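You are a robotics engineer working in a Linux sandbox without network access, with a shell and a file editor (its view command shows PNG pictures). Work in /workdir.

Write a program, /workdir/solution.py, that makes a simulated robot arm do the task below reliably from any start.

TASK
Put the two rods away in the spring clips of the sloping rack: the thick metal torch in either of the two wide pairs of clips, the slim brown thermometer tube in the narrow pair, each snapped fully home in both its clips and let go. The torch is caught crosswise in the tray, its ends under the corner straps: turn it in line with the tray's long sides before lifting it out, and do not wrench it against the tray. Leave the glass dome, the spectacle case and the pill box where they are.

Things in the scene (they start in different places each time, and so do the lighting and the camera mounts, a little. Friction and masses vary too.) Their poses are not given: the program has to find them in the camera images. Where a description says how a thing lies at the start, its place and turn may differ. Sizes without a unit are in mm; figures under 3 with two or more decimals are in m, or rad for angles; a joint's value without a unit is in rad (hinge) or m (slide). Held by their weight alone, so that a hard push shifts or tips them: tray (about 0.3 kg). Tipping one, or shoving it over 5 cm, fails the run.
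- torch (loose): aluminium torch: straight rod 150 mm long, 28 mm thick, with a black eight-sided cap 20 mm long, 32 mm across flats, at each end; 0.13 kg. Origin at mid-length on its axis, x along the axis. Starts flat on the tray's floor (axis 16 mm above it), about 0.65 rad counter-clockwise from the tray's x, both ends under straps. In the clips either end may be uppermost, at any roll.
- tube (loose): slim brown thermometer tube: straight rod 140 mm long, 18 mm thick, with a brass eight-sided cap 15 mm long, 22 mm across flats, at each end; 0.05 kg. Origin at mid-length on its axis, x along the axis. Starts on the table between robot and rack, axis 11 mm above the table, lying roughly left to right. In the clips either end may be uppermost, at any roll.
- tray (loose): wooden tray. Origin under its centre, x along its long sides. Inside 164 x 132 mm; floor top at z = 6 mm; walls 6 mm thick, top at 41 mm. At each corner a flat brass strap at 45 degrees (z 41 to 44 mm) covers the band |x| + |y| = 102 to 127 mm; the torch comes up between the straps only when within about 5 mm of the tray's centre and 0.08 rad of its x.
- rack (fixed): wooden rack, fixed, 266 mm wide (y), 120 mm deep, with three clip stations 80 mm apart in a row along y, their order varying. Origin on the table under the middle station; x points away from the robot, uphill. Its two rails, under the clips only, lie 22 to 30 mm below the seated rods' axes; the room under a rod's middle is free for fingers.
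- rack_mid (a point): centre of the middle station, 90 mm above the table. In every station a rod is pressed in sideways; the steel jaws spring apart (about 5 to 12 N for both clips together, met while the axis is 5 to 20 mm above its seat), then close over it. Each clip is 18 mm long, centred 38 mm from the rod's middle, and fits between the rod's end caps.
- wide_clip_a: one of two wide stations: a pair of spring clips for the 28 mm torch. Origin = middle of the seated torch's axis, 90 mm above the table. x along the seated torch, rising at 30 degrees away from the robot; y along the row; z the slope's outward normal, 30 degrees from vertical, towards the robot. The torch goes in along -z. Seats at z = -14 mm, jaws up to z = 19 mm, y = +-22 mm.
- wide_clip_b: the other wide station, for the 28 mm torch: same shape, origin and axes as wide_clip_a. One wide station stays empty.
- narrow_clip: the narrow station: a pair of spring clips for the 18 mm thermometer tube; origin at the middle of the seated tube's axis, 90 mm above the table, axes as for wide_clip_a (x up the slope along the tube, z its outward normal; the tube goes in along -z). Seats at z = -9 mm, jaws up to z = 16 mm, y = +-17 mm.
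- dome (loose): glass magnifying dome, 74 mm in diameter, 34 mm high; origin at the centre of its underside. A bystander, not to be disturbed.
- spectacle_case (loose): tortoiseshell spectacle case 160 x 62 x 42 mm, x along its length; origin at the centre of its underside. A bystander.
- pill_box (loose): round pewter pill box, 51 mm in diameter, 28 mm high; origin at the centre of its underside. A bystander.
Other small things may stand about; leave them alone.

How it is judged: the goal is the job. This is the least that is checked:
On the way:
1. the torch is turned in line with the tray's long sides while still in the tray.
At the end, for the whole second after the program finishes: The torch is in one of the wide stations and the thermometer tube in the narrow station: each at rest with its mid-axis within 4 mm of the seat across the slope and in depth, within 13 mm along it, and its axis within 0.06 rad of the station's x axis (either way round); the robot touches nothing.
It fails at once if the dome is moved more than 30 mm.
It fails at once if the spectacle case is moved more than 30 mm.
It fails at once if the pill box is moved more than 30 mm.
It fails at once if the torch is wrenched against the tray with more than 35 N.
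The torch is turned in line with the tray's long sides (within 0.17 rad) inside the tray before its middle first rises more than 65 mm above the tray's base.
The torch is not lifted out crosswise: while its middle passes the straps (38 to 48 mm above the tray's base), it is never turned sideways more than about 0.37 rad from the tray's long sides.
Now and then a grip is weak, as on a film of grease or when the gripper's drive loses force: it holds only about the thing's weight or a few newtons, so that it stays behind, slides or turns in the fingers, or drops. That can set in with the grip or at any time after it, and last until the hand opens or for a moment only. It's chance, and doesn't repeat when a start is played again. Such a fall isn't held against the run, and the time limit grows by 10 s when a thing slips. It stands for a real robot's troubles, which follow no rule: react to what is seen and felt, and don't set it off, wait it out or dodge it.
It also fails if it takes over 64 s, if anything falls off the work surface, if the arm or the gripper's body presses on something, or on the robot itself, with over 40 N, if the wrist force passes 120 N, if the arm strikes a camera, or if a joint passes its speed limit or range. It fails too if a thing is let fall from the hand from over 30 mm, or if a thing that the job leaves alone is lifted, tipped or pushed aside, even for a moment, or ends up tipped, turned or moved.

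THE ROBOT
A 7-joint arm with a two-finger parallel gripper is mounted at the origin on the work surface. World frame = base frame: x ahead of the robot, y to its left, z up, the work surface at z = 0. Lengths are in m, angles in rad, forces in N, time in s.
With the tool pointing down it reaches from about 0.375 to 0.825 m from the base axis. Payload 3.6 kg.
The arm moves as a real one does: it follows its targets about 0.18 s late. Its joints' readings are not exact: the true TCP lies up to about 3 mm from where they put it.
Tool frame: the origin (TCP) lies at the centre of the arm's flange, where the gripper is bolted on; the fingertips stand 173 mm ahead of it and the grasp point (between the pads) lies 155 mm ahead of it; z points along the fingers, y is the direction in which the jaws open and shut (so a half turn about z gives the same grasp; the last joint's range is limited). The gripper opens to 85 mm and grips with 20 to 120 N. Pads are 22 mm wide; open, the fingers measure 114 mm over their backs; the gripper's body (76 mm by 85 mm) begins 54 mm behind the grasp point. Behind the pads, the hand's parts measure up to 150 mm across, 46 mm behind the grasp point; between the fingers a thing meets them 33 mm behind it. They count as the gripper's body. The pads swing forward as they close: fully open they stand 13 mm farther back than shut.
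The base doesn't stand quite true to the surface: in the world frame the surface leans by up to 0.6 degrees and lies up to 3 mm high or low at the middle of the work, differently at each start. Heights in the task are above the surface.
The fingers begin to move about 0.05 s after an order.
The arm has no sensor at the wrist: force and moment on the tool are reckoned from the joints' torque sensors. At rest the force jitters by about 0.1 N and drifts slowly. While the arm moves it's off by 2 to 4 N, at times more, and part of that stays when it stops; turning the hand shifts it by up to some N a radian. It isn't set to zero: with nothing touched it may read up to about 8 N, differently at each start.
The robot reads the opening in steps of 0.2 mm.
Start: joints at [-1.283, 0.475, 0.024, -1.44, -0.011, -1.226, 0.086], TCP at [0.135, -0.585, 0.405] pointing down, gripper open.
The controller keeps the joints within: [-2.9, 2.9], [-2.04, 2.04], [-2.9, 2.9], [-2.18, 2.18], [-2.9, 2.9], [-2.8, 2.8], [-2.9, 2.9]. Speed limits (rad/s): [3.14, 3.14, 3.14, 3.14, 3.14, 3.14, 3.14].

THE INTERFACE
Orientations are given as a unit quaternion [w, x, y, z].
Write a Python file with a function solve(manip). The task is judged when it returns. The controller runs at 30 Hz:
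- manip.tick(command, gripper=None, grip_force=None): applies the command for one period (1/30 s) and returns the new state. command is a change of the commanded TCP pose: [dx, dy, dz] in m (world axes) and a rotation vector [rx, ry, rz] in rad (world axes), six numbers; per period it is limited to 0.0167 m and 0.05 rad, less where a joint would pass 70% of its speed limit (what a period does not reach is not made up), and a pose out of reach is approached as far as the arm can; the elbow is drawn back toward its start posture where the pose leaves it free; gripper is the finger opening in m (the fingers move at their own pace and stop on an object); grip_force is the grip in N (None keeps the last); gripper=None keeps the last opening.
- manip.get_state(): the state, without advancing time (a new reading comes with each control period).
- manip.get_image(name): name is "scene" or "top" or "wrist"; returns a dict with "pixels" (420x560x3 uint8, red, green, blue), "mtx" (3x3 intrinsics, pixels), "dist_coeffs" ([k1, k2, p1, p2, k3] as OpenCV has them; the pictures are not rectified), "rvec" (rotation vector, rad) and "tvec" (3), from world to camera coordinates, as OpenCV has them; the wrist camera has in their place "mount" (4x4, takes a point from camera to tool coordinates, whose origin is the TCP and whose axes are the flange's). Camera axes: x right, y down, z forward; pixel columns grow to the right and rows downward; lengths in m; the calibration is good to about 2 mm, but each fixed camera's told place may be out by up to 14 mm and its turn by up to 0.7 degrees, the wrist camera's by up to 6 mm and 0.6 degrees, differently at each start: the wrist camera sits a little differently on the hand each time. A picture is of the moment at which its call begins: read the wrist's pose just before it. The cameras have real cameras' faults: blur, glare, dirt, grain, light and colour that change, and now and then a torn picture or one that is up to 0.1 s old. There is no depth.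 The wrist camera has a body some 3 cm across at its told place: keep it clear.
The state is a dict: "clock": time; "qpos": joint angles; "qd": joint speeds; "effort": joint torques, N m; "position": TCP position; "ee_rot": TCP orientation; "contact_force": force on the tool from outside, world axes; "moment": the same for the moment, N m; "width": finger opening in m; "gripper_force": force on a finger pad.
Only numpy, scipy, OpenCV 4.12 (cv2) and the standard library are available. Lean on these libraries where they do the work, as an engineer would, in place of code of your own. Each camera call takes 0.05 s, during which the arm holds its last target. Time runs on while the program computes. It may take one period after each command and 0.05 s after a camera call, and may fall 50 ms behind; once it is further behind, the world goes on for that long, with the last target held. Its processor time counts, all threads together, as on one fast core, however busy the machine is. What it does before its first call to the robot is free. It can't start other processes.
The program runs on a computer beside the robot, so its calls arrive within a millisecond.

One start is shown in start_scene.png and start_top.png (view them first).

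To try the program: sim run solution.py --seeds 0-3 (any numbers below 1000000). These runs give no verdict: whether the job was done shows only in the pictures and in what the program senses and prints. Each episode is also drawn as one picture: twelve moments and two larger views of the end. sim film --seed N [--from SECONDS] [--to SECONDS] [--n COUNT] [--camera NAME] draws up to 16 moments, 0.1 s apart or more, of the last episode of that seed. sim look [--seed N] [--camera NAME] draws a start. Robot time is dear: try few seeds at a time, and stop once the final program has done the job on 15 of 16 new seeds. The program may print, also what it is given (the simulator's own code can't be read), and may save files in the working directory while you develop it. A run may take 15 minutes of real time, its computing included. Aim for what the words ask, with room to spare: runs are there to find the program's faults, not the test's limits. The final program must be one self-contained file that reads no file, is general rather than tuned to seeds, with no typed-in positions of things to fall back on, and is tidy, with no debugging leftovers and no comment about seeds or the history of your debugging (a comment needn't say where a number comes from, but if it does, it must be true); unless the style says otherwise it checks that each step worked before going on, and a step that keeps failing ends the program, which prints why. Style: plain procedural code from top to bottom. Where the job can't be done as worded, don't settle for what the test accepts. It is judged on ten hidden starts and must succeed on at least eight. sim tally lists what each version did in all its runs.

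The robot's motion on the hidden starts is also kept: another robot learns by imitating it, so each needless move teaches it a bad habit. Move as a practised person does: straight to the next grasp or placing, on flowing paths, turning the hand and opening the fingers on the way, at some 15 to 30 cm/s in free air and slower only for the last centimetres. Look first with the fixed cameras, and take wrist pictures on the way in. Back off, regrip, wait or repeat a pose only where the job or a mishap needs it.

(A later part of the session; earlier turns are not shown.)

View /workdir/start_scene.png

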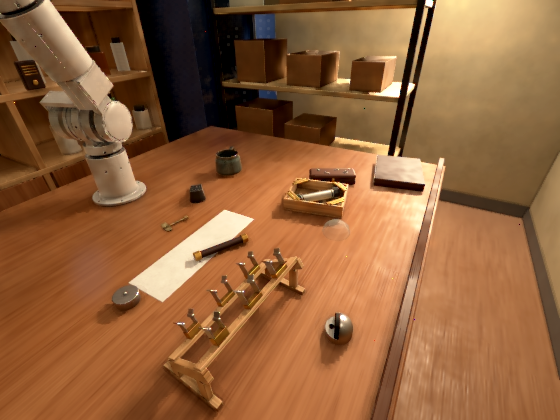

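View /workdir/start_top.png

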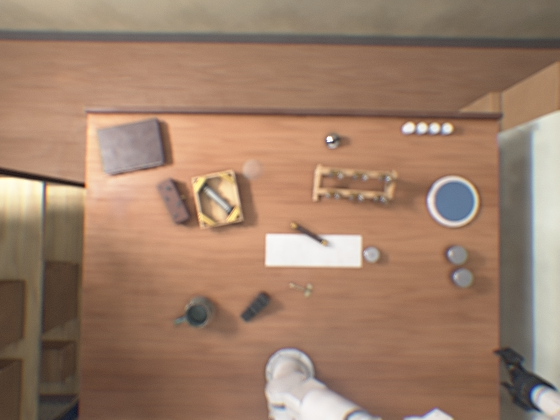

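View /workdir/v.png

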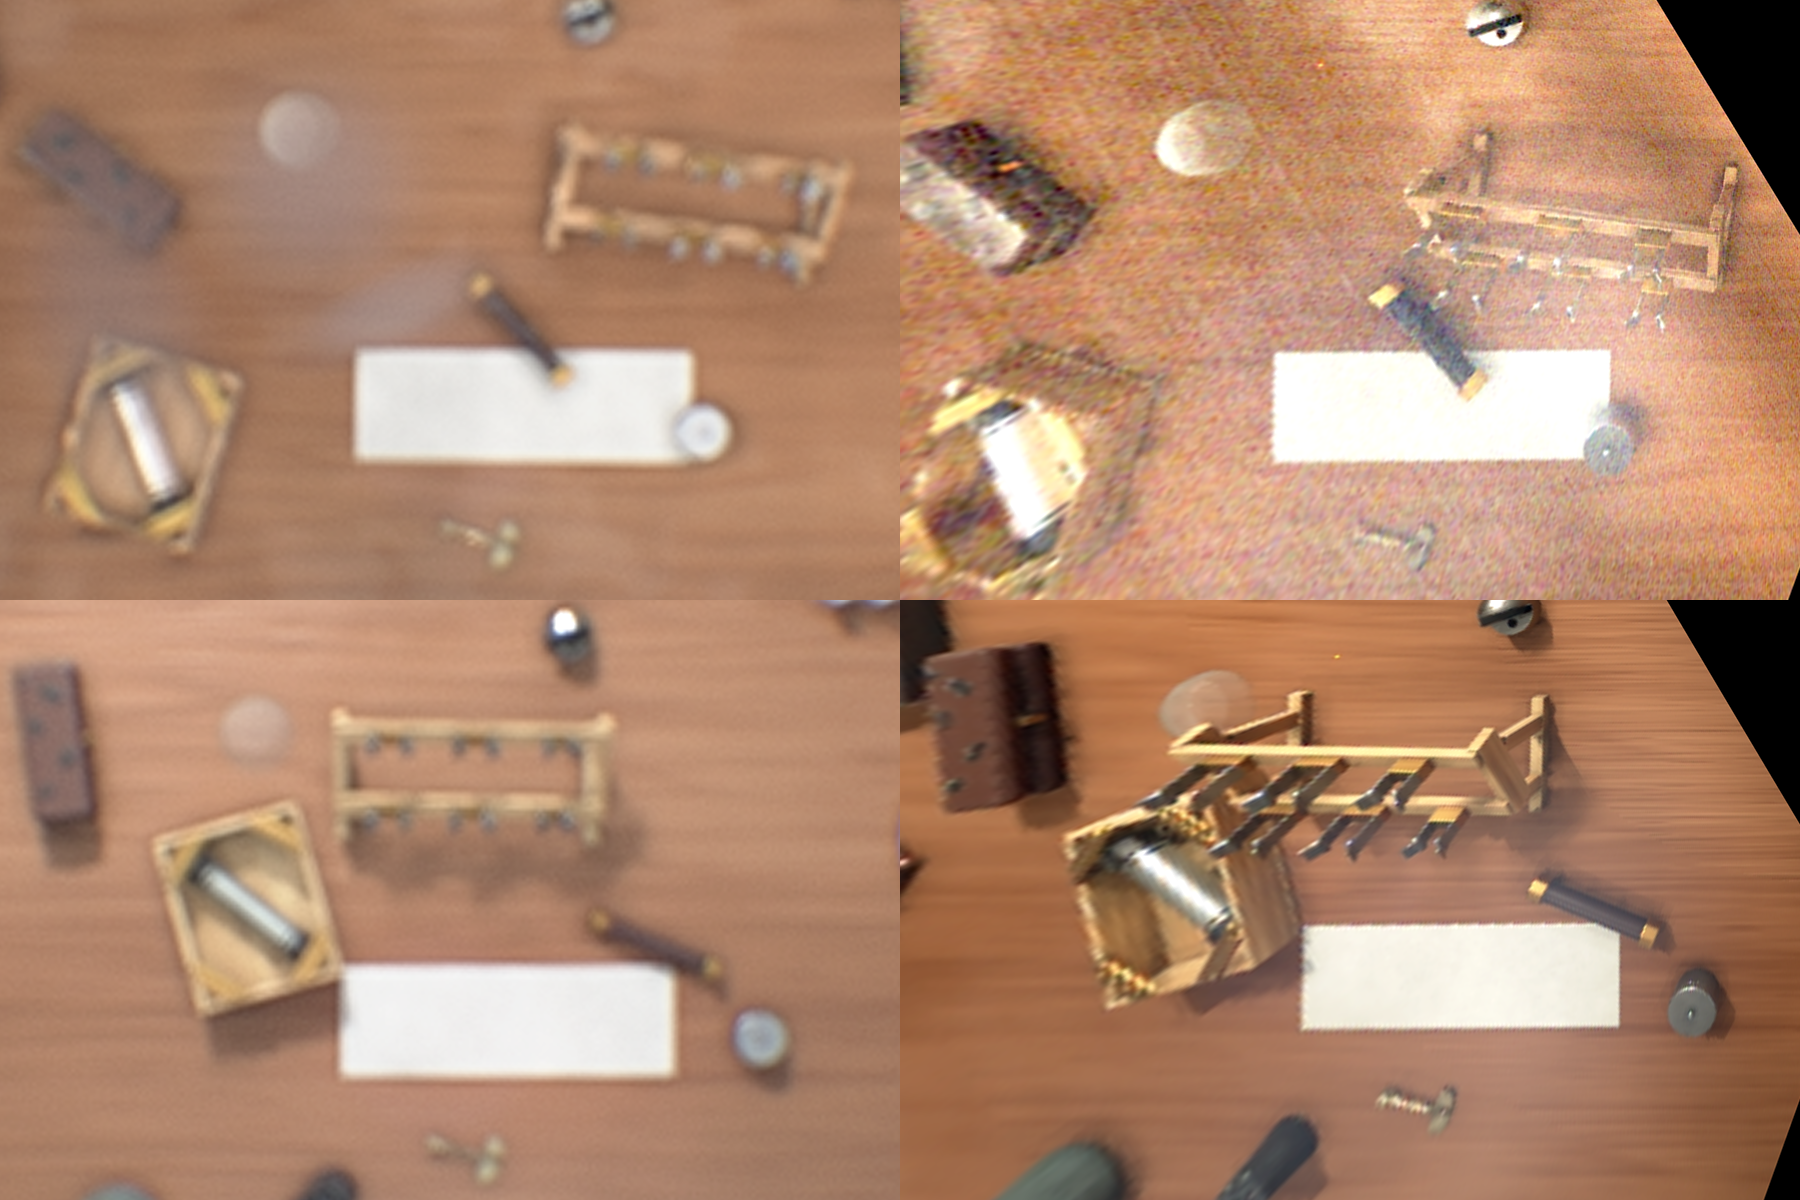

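```bash
cd /workdir; cat > probe1.py <<'E'
import numpy as np, pickle, os
from scipy.spatial.transform import Rotation as Ro
def rot(s): return Ro.from_quat(np.roll(s['ee_rot'],-1))
def hand(yaw,tilt=0): return Ro.from_euler('z',yaw)*Ro.from_euler('y',-tilt)*Ro.from_euler('x',np.pi)
def solve(manip):
    s=manip.get_state(); seed=0 if s['contact_force'][0]>1 else 1
    cmd=[s['position'].copy(),rot(s)]; log=[]; ims=[]
    def tick(p,R,g=None):
        s=manip.tick(np.r_[p-cmd[0],(R*cmd[1].inv()).as_rotvec()],gripper=g); cmd[:]=[p,R]; log.append((p,R.as_quat(),s))
    def snap(tag):
        s=manip.get_state(); ims.append((tag,s,manip.get_image('wrist')))
    def go(gp,R,tag,g=None,mid=False):
        p=np.array(gp)-R.apply([0,0,.155]); p0,R0=cmd; rv=(R*R0.inv()).as_rotvec()
        n=int(max(np.linalg.norm(p-p0)/.25,np.linalg.norm(rv)/.9,.4)*30*1.3)
        for i in range(1,n+1):
            u=i/n;u=u*u*(3-2*u); tick(p0+(p-p0)*u,Ro.from_rotvec(rv*u)*R0,g)
            if mid and i in(n//2,3*n//4,n): snap(tag+'_mv')
        for i in range(12): tick(p,R)
        snap(tag); s=manip.get_state(); print(tag,np.round(s['position']-p,4),np.round((rot(s)*R.inv()).as_rotvec(),4),np.round(s['qpos'],2),np.round(s['contact_force'],1),s['width'])
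    tray,tube,rack,ry,ty=[((.405,.305),(.52,-.07),(.65,-.25),-.15,.35),((.54,.2),(.505,-.205),(.68,-.02),0,.85)][seed]
    snap('start')
    go([*tube,.2],hand(-.9),'tube_hi',mid=True)
    go([*tube,.09],hand(.7 if seed==0 else 1.15),'tube_lo',g=.05)
    r=np.array([*rack,.09]); 
    R=hand(ry,np.pi/6); n=-R.apply([0,0,1])
    go([*tube,.2],hand(0),'tube_hi2')
    go(r+[-.03,0,.14],hand(ry),'rack_top',g=.085)
    go(r+n*.14,R,'rack_hi')
    go(r+n*.07,R,'rack_lo',g=.028)
    go(r+n*.07+R.apply([0,.08,0]),R,'rack_lo2',g=.018)
    go(r+n*.12,hand(ry+1.0),'rack_side',g=0.0)
    go([*tray,.2],hand(ty),'tray_hi',g=.085,mid=True)
    go([*tray,.1],hand(ty),'tray_lo',g=.06)
    go([*tray,.12],hand(ty-1.2),'tray_lo2',g=.085)
    pickle.dump((log,ims),open('/workdir/data/p1_%d.pkl'%seed,'wb'))
E
time sim run probe1.py --seeds 0-1
cat > v2.py <<'E'
import pickle,sys,cv2,numpy as np
log,ims=pickle.load(open(sys.argv[1],'rb'))
t=[]
for tag,s,im in ims:
    a=im['pixels'][:,:,::-1].copy(); cv2.putText(a,tag,(5,20),0,.6,(0,255,0),2); t.append(a)
while len(t)%4: t.append(t[0]*0)
cv2.imwrite(sys.argv[2],np.vstack([np.hstack(t[i:i+4]) for i in range(0,len(t),4)]))
E
python3 v2.py data/p1_0.pkl a.png;python3 v2.py data/p1_1.pkl b.png
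```

View /workdir/a.png

View /workdir/b.png

```text
seed 0: ran (22.83 s)
  peaks (forces smoothed over 0.04 s; joint_speed as a share of its limit): {'wrist_N': 2.84, 'joint_speed': 0.49}
  printed:
    tube_hi [-0.0012  0.0005  0.0025] [-0.0031 -0.0004 -0.0032] [-0.17  0.35  0.16 -1.76 -0.07 -1.03  0.92] [-1.8  1.1 -3.4] 0.08543999999999999
    tube_lo [-0.0025  0.0008  0.0016] [ 0.0004  0.0012 -0.0022] [-0.22  0.49  0.23 -1.9  -0.15 -0.77 -0.6 ] [-3.2 -2.4 -3.1] 0.050018
    tube_hi2 [-0.001   0.0007  0.0017] [-0.0012 -0.0014 -0.0029] [-0.06  0.38  0.01 -1.73 -0.01 -1.03 -0.04] [-2.8 -0.4 -2.6] 0.050018
    rack_top [-0.0013  0.001   0.0028] [-0.0016 -0.0031 -0.0019] [-0.33  0.62  0.03 -1.24 -0.02 -1.28 -0.15] [-3.8 -2.7 -2.9] 0.08508399999999999
    rack_hi [0.0001 0.0013 0.002 ] [ 0.0007  0.0005 -0.0004] [-0.39  0.34  0.03 -1.84  0.23 -0.46 -0.39] [-2.9  0.5 -2.5] 0.08508399999999999
    rack_lo [-0.0013  0.0011  0.0028] [-0.0003 -0.0025 -0.0026] [-0.39  0.47  0.04 -1.82  0.24 -0.35 -0.41] [-1.7 -0.4 -4.8] 0.027946
    rack_lo2 [0.0015 0.0052 0.0025] [ 0.0013 -0.0035  0.0046] [-0.59  0.5   0.13 -1.74  0.28 -0.41 -0.57] [ 0.2  3.3 -4.4] 0.017977999999999997
    rack_side [-0.0011  0.0007  0.0025] [-0.0002 -0.0024 -0.0021] [-0.44  0.56  0.2  -1.44 -0.12 -1.15 -1.07] [-3.6 -4.1 -3.6] 0.0
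    tray_hi [-0.001   0.0005  0.0025] [-0.0007 -0.0033 -0.0035] [ 0.68  0.33  0.08 -1.79 -0.03 -1.02  0.42] [-3.3 -3.5 -2.7] 0.08508399999999999
    tray_lo [-0.0008  0.0011  0.0032] [ 0.0005 -0.0037 -0.0028] [ 0.72  0.47  0.03 -1.89 -0.02 -0.78  0.41] [-5.1 -1.6 -3.6] 0.059986
    tray_lo2 [-0.0012  0.0013  0.0009] [-0.005   0.0017 -0.0022] [ 0.9   0.5  -0.23 -1.81  0.14 -0.85  1.46] [-1.5  3.2 -3.2] 0.08508399999999999
seed 1: ran (21.9 s)
  peaks (forces smoothed over 0.04 s; joint_speed as a share of its limit): {'wrist_N': 2.57, 'joint_speed': 0.51}
  printed:
    tube_hi [ 0.0004 -0.0002  0.0039] [-0.0076 -0.0004  0.0003] [-0.4   0.39  0.14 -1.69 -0.07 -1.06  0.66] [0.6 0.3 0.1] 0.08543999999999999
    tube_lo [-0.0008 -0.      0.0031] [ 0.0042 -0.0031  0.0003] [-0.49  0.51  0.26 -1.84 -0.17 -0.8  -1.3 ] [-0.2  3.4 -0.4] 0.050018
    tube_hi2 [0.001  0.0013 0.0033] [-0.003  -0.0055  0.002 ] [-0.25  0.43 -0.07 -1.65  0.03 -1.06 -0.33] [0.3 2.2 0.2] 0.050018
    rack_top [0.0004 0.0011 0.0041] [-0.0041 -0.0068  0.0023] [ 0.01  0.58  0.05 -1.31 -0.03 -1.25  0.06] [ 1.6  2.4 -0.1] 0.08508399999999999
    rack_hi [ 0.0014 -0.0001  0.0034] [-0.0044 -0.0028 -0.0015] [ 0.14  0.32 -0.1  -1.91  0.   -0.39  0.05] [ 0.2  0.9 -0.8] 0.08508399999999999
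    rack_lo [ 0.0001 -0.0027  0.0041] [-0.0032 -0.0059 -0.0062] [ 0.11  0.46 -0.09 -1.88  0.04 -0.27  0.02] [-1.3  3.7  3.3] 0.027946
    rack_lo2 [0.0015 0.0046 0.003 ] [-0.0031 -0.0052  0.007 ] [-0.13  0.45  0.04 -1.86  0.11 -0.3  -0.2 ] [-0.6  1.6 -0.7] 0.017977999999999997
    rack_side [0.0005 0.0013 0.0042] [ 0.0019 -0.0074  0.003 ] [-0.1   0.53  0.22 -1.5  -0.12 -1.13 -0.86] [-1.8  2.5 -1.5] 0.0
    tray_hi [-0.     -0.0004  0.0034] [ 0.0008 -0.0053 -0.0005] [ 0.35  0.45  0.13 -1.61 -0.06 -1.08 -0.36] [ 0.3  4.  -0.5] 0.08508399999999999
    tray_lo [0.0007 0.0001 0.005 ] [ 0.0023 -0.0085  0.0005] [ 0.38  0.57  0.07 -1.7  -0.05 -0.87 -0.37] [-1.6  2.8  0.5] 0.059986
    tray_lo2 [0.0007 0.0007 0.002 ] [-0.0072 -0.0015  0.0013] [ 0.56  0.6  -0.18 -1.62  0.12 -0.93  0.69] [ 1.7 -0.6 -0.5] 0.08508399999999999
seed 0 drawn, picture: /workdir/pics/film_4_0.png
seed 1 drawn, picture: /workdir/pics/film_4_1.png
2 run

real	0m54.155s
user	0m0.051s
sys	0m0.021s
```

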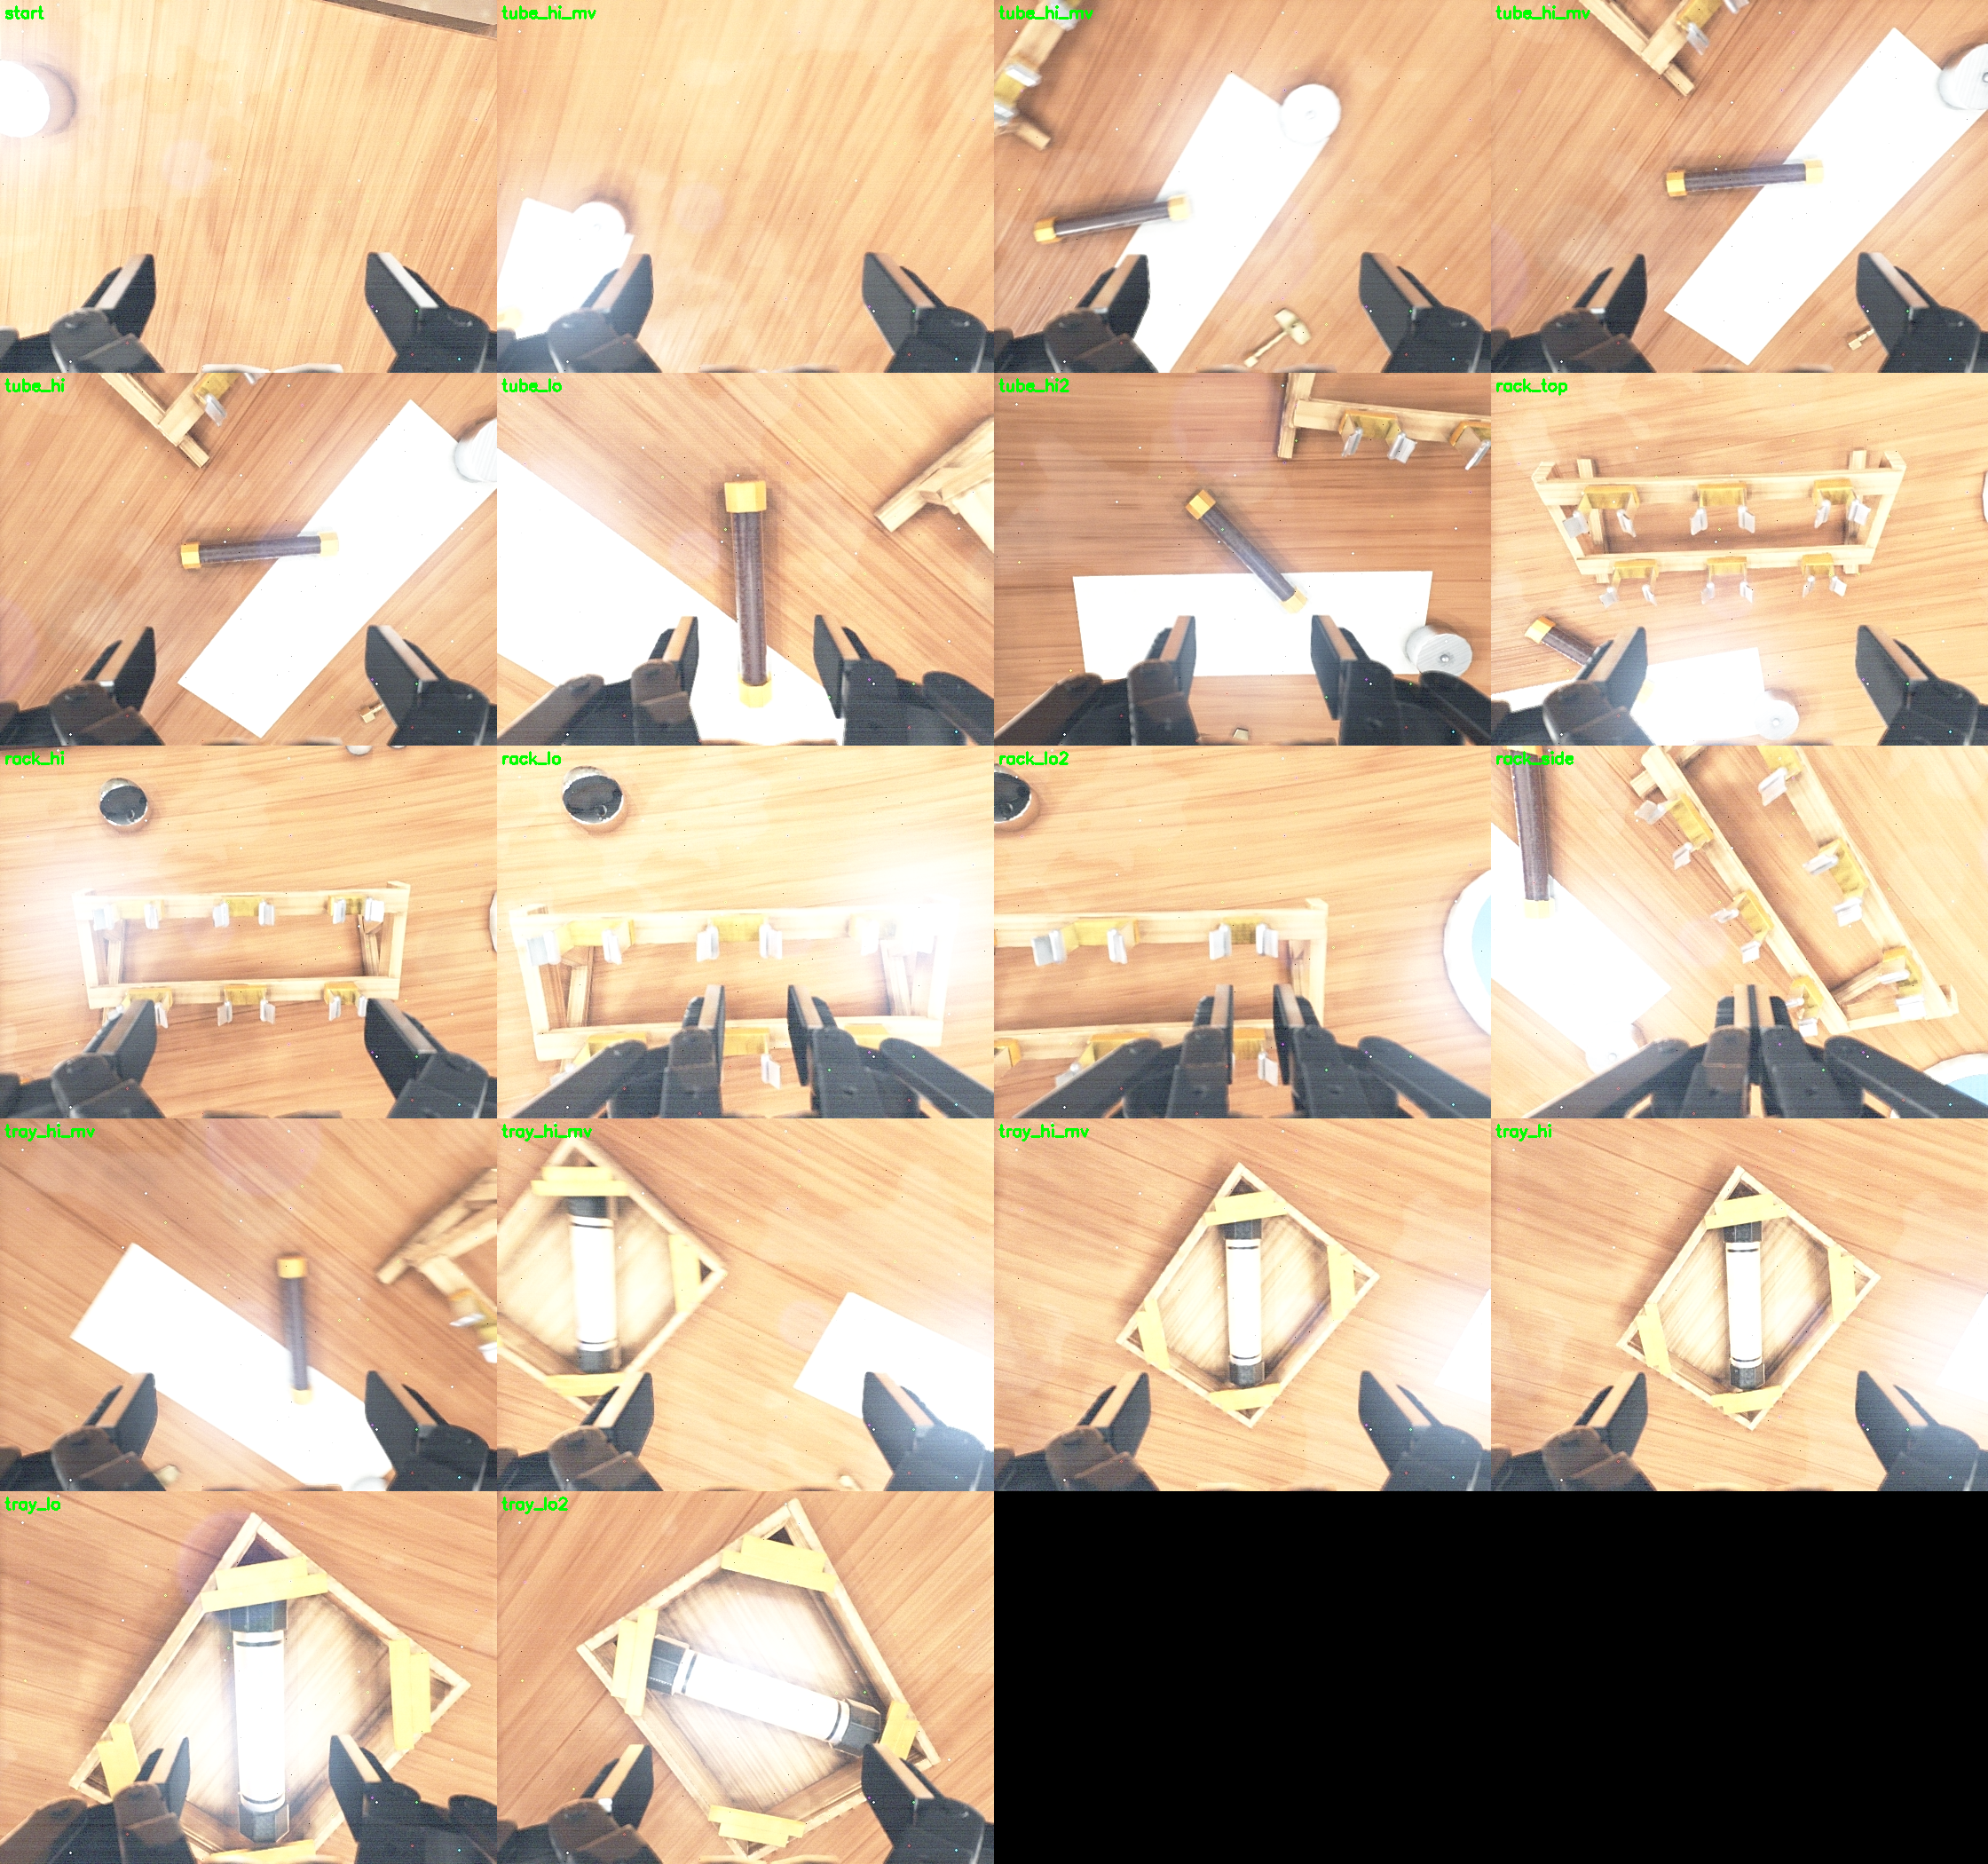

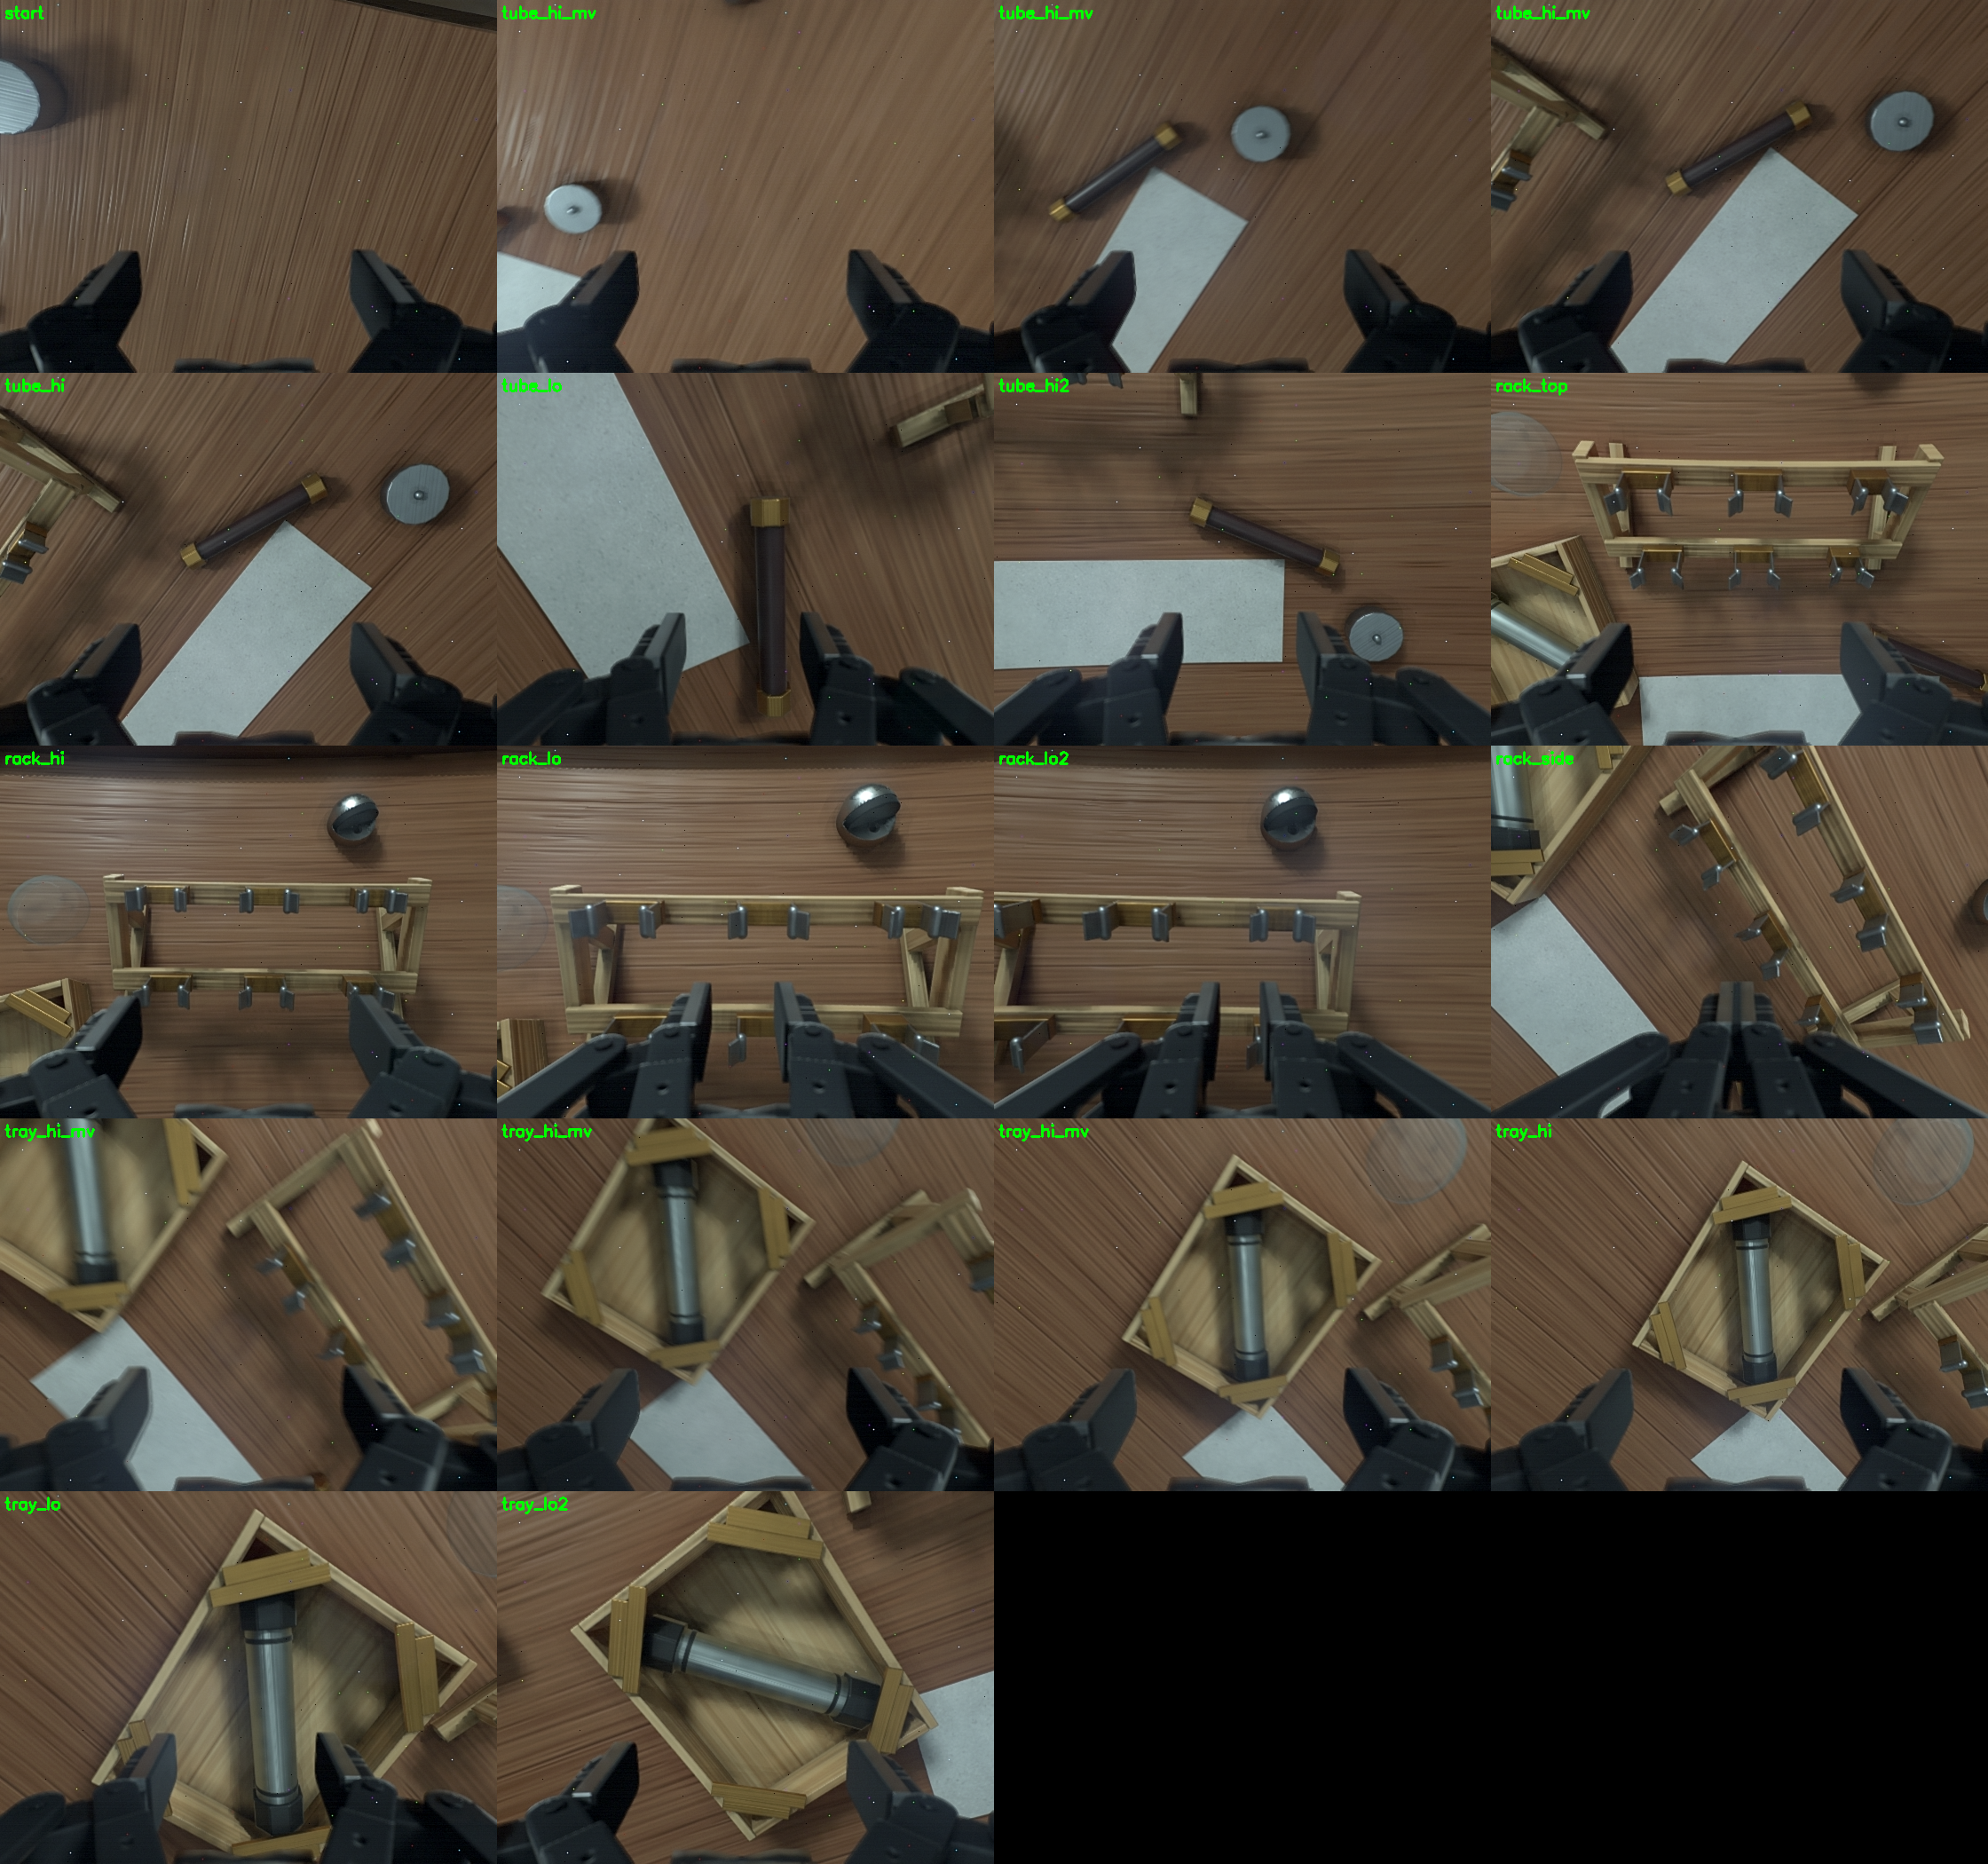

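```bash
cd /workdir; cat > plot.py <<'E'
import numpy as np,cv2
def plot(t,panels,fn,W=1600,H=230):
    out=[]
    for name,Y in panels:
        Y=np.array(Y,float).reshape(len(t),-1); a=np.full((H,W,3),255,np.uint8); lo,hi=Y.min(),Y.max()+1e-9
        X=((np.array(t)-t[0])/(t[-1]-t[0])*(W-70)+60)
        for s in np.arange(np.ceil(t[0]),t[-1]):
            x=int((s-t[0])/(t[-1]-t[0])*(W-70)+60); cv2.line(a,(x,0),(x,H),(225,225,225)); cv2.putText(a,'%d'%s,(x,H-2),0,.35,(0,0,0))
        for v in np.linspace(lo,hi,5):
            y=int(H-15-(v-lo)/(hi-lo)*(H-30)); cv2.line(a,(60,y),(W,y),(225,225,225)); cv2.putText(a,'%.3g'%v,(0,y),0,.4,(0,0,0))
        for k in range(Y.shape[1]):
            cv2.polylines(a,[np.c_[X,H-15-(Y[:,k]-lo)/(hi-lo)*(H-30)].astype(np.int32)],False,[(0,0,255),(0,160,0),(255,0,0),(0,0,0)][k%4],1,cv2.LINE_AA)
        cv2.putText(a,name,(70,12),0,.5,(0,0,0)); out.append(a)
    cv2.imwrite(fn,np.vstack(out))
E
cat > v3.py <<'E'
import pickle,numpy as np,cv2
from plot import plot
log,ims=pickle.load(open('data/p1_1.pkl','rb'))
t=np.array([l[2]['clock'] for l in log]); c=np.array([l[0] for l in log]); p=np.array([l[2]['position'] for l in log])
best=[]
for lag in np.arange(.05,.25,.01):
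    cd=np.stack([np.interp(t-lag,t,c[:,k]) for k in range(3)],1); best.append((np.std(p-cd,0).sum(),lag))
lag=min(best)[1];print(lag)
cd=np.stack([np.interp(t-lag,t,c[:,k]) for k in range(3)],1)
plot(t,[('pos',p),('err mm',np.clip((p-c)*1e3,-10,10)),('err delayed',np.clip((p-cd)*1e3,-12,12)),('F',[l[2]['contact_force'] for l in log]),('w',[l[2]['width'] for l in log])],'v.png')
d={k:im for k,s,im in ims}
cv2.imwrite('a.png',np.vstack([cv2.resize(d[k]['pixels'][a:b,:,::-1],None,fx=3,fy=3,interpolation=cv2.INTER_CUBIC) for k,a,b in [('rack_top',60,260),('rack_lo',140,380),('rack_side',0,200)]]).astype(float)*1.6)
E
python3 v3.py
```

View /workdir/v.png

View /workdir/a.png

```text
0.18000000000000005
[ WARN:0@0.341] global loadsave.cpp:1063 imwrite_ Unsupported depth image for selected encoder is fallbacked to CV_8U.
```

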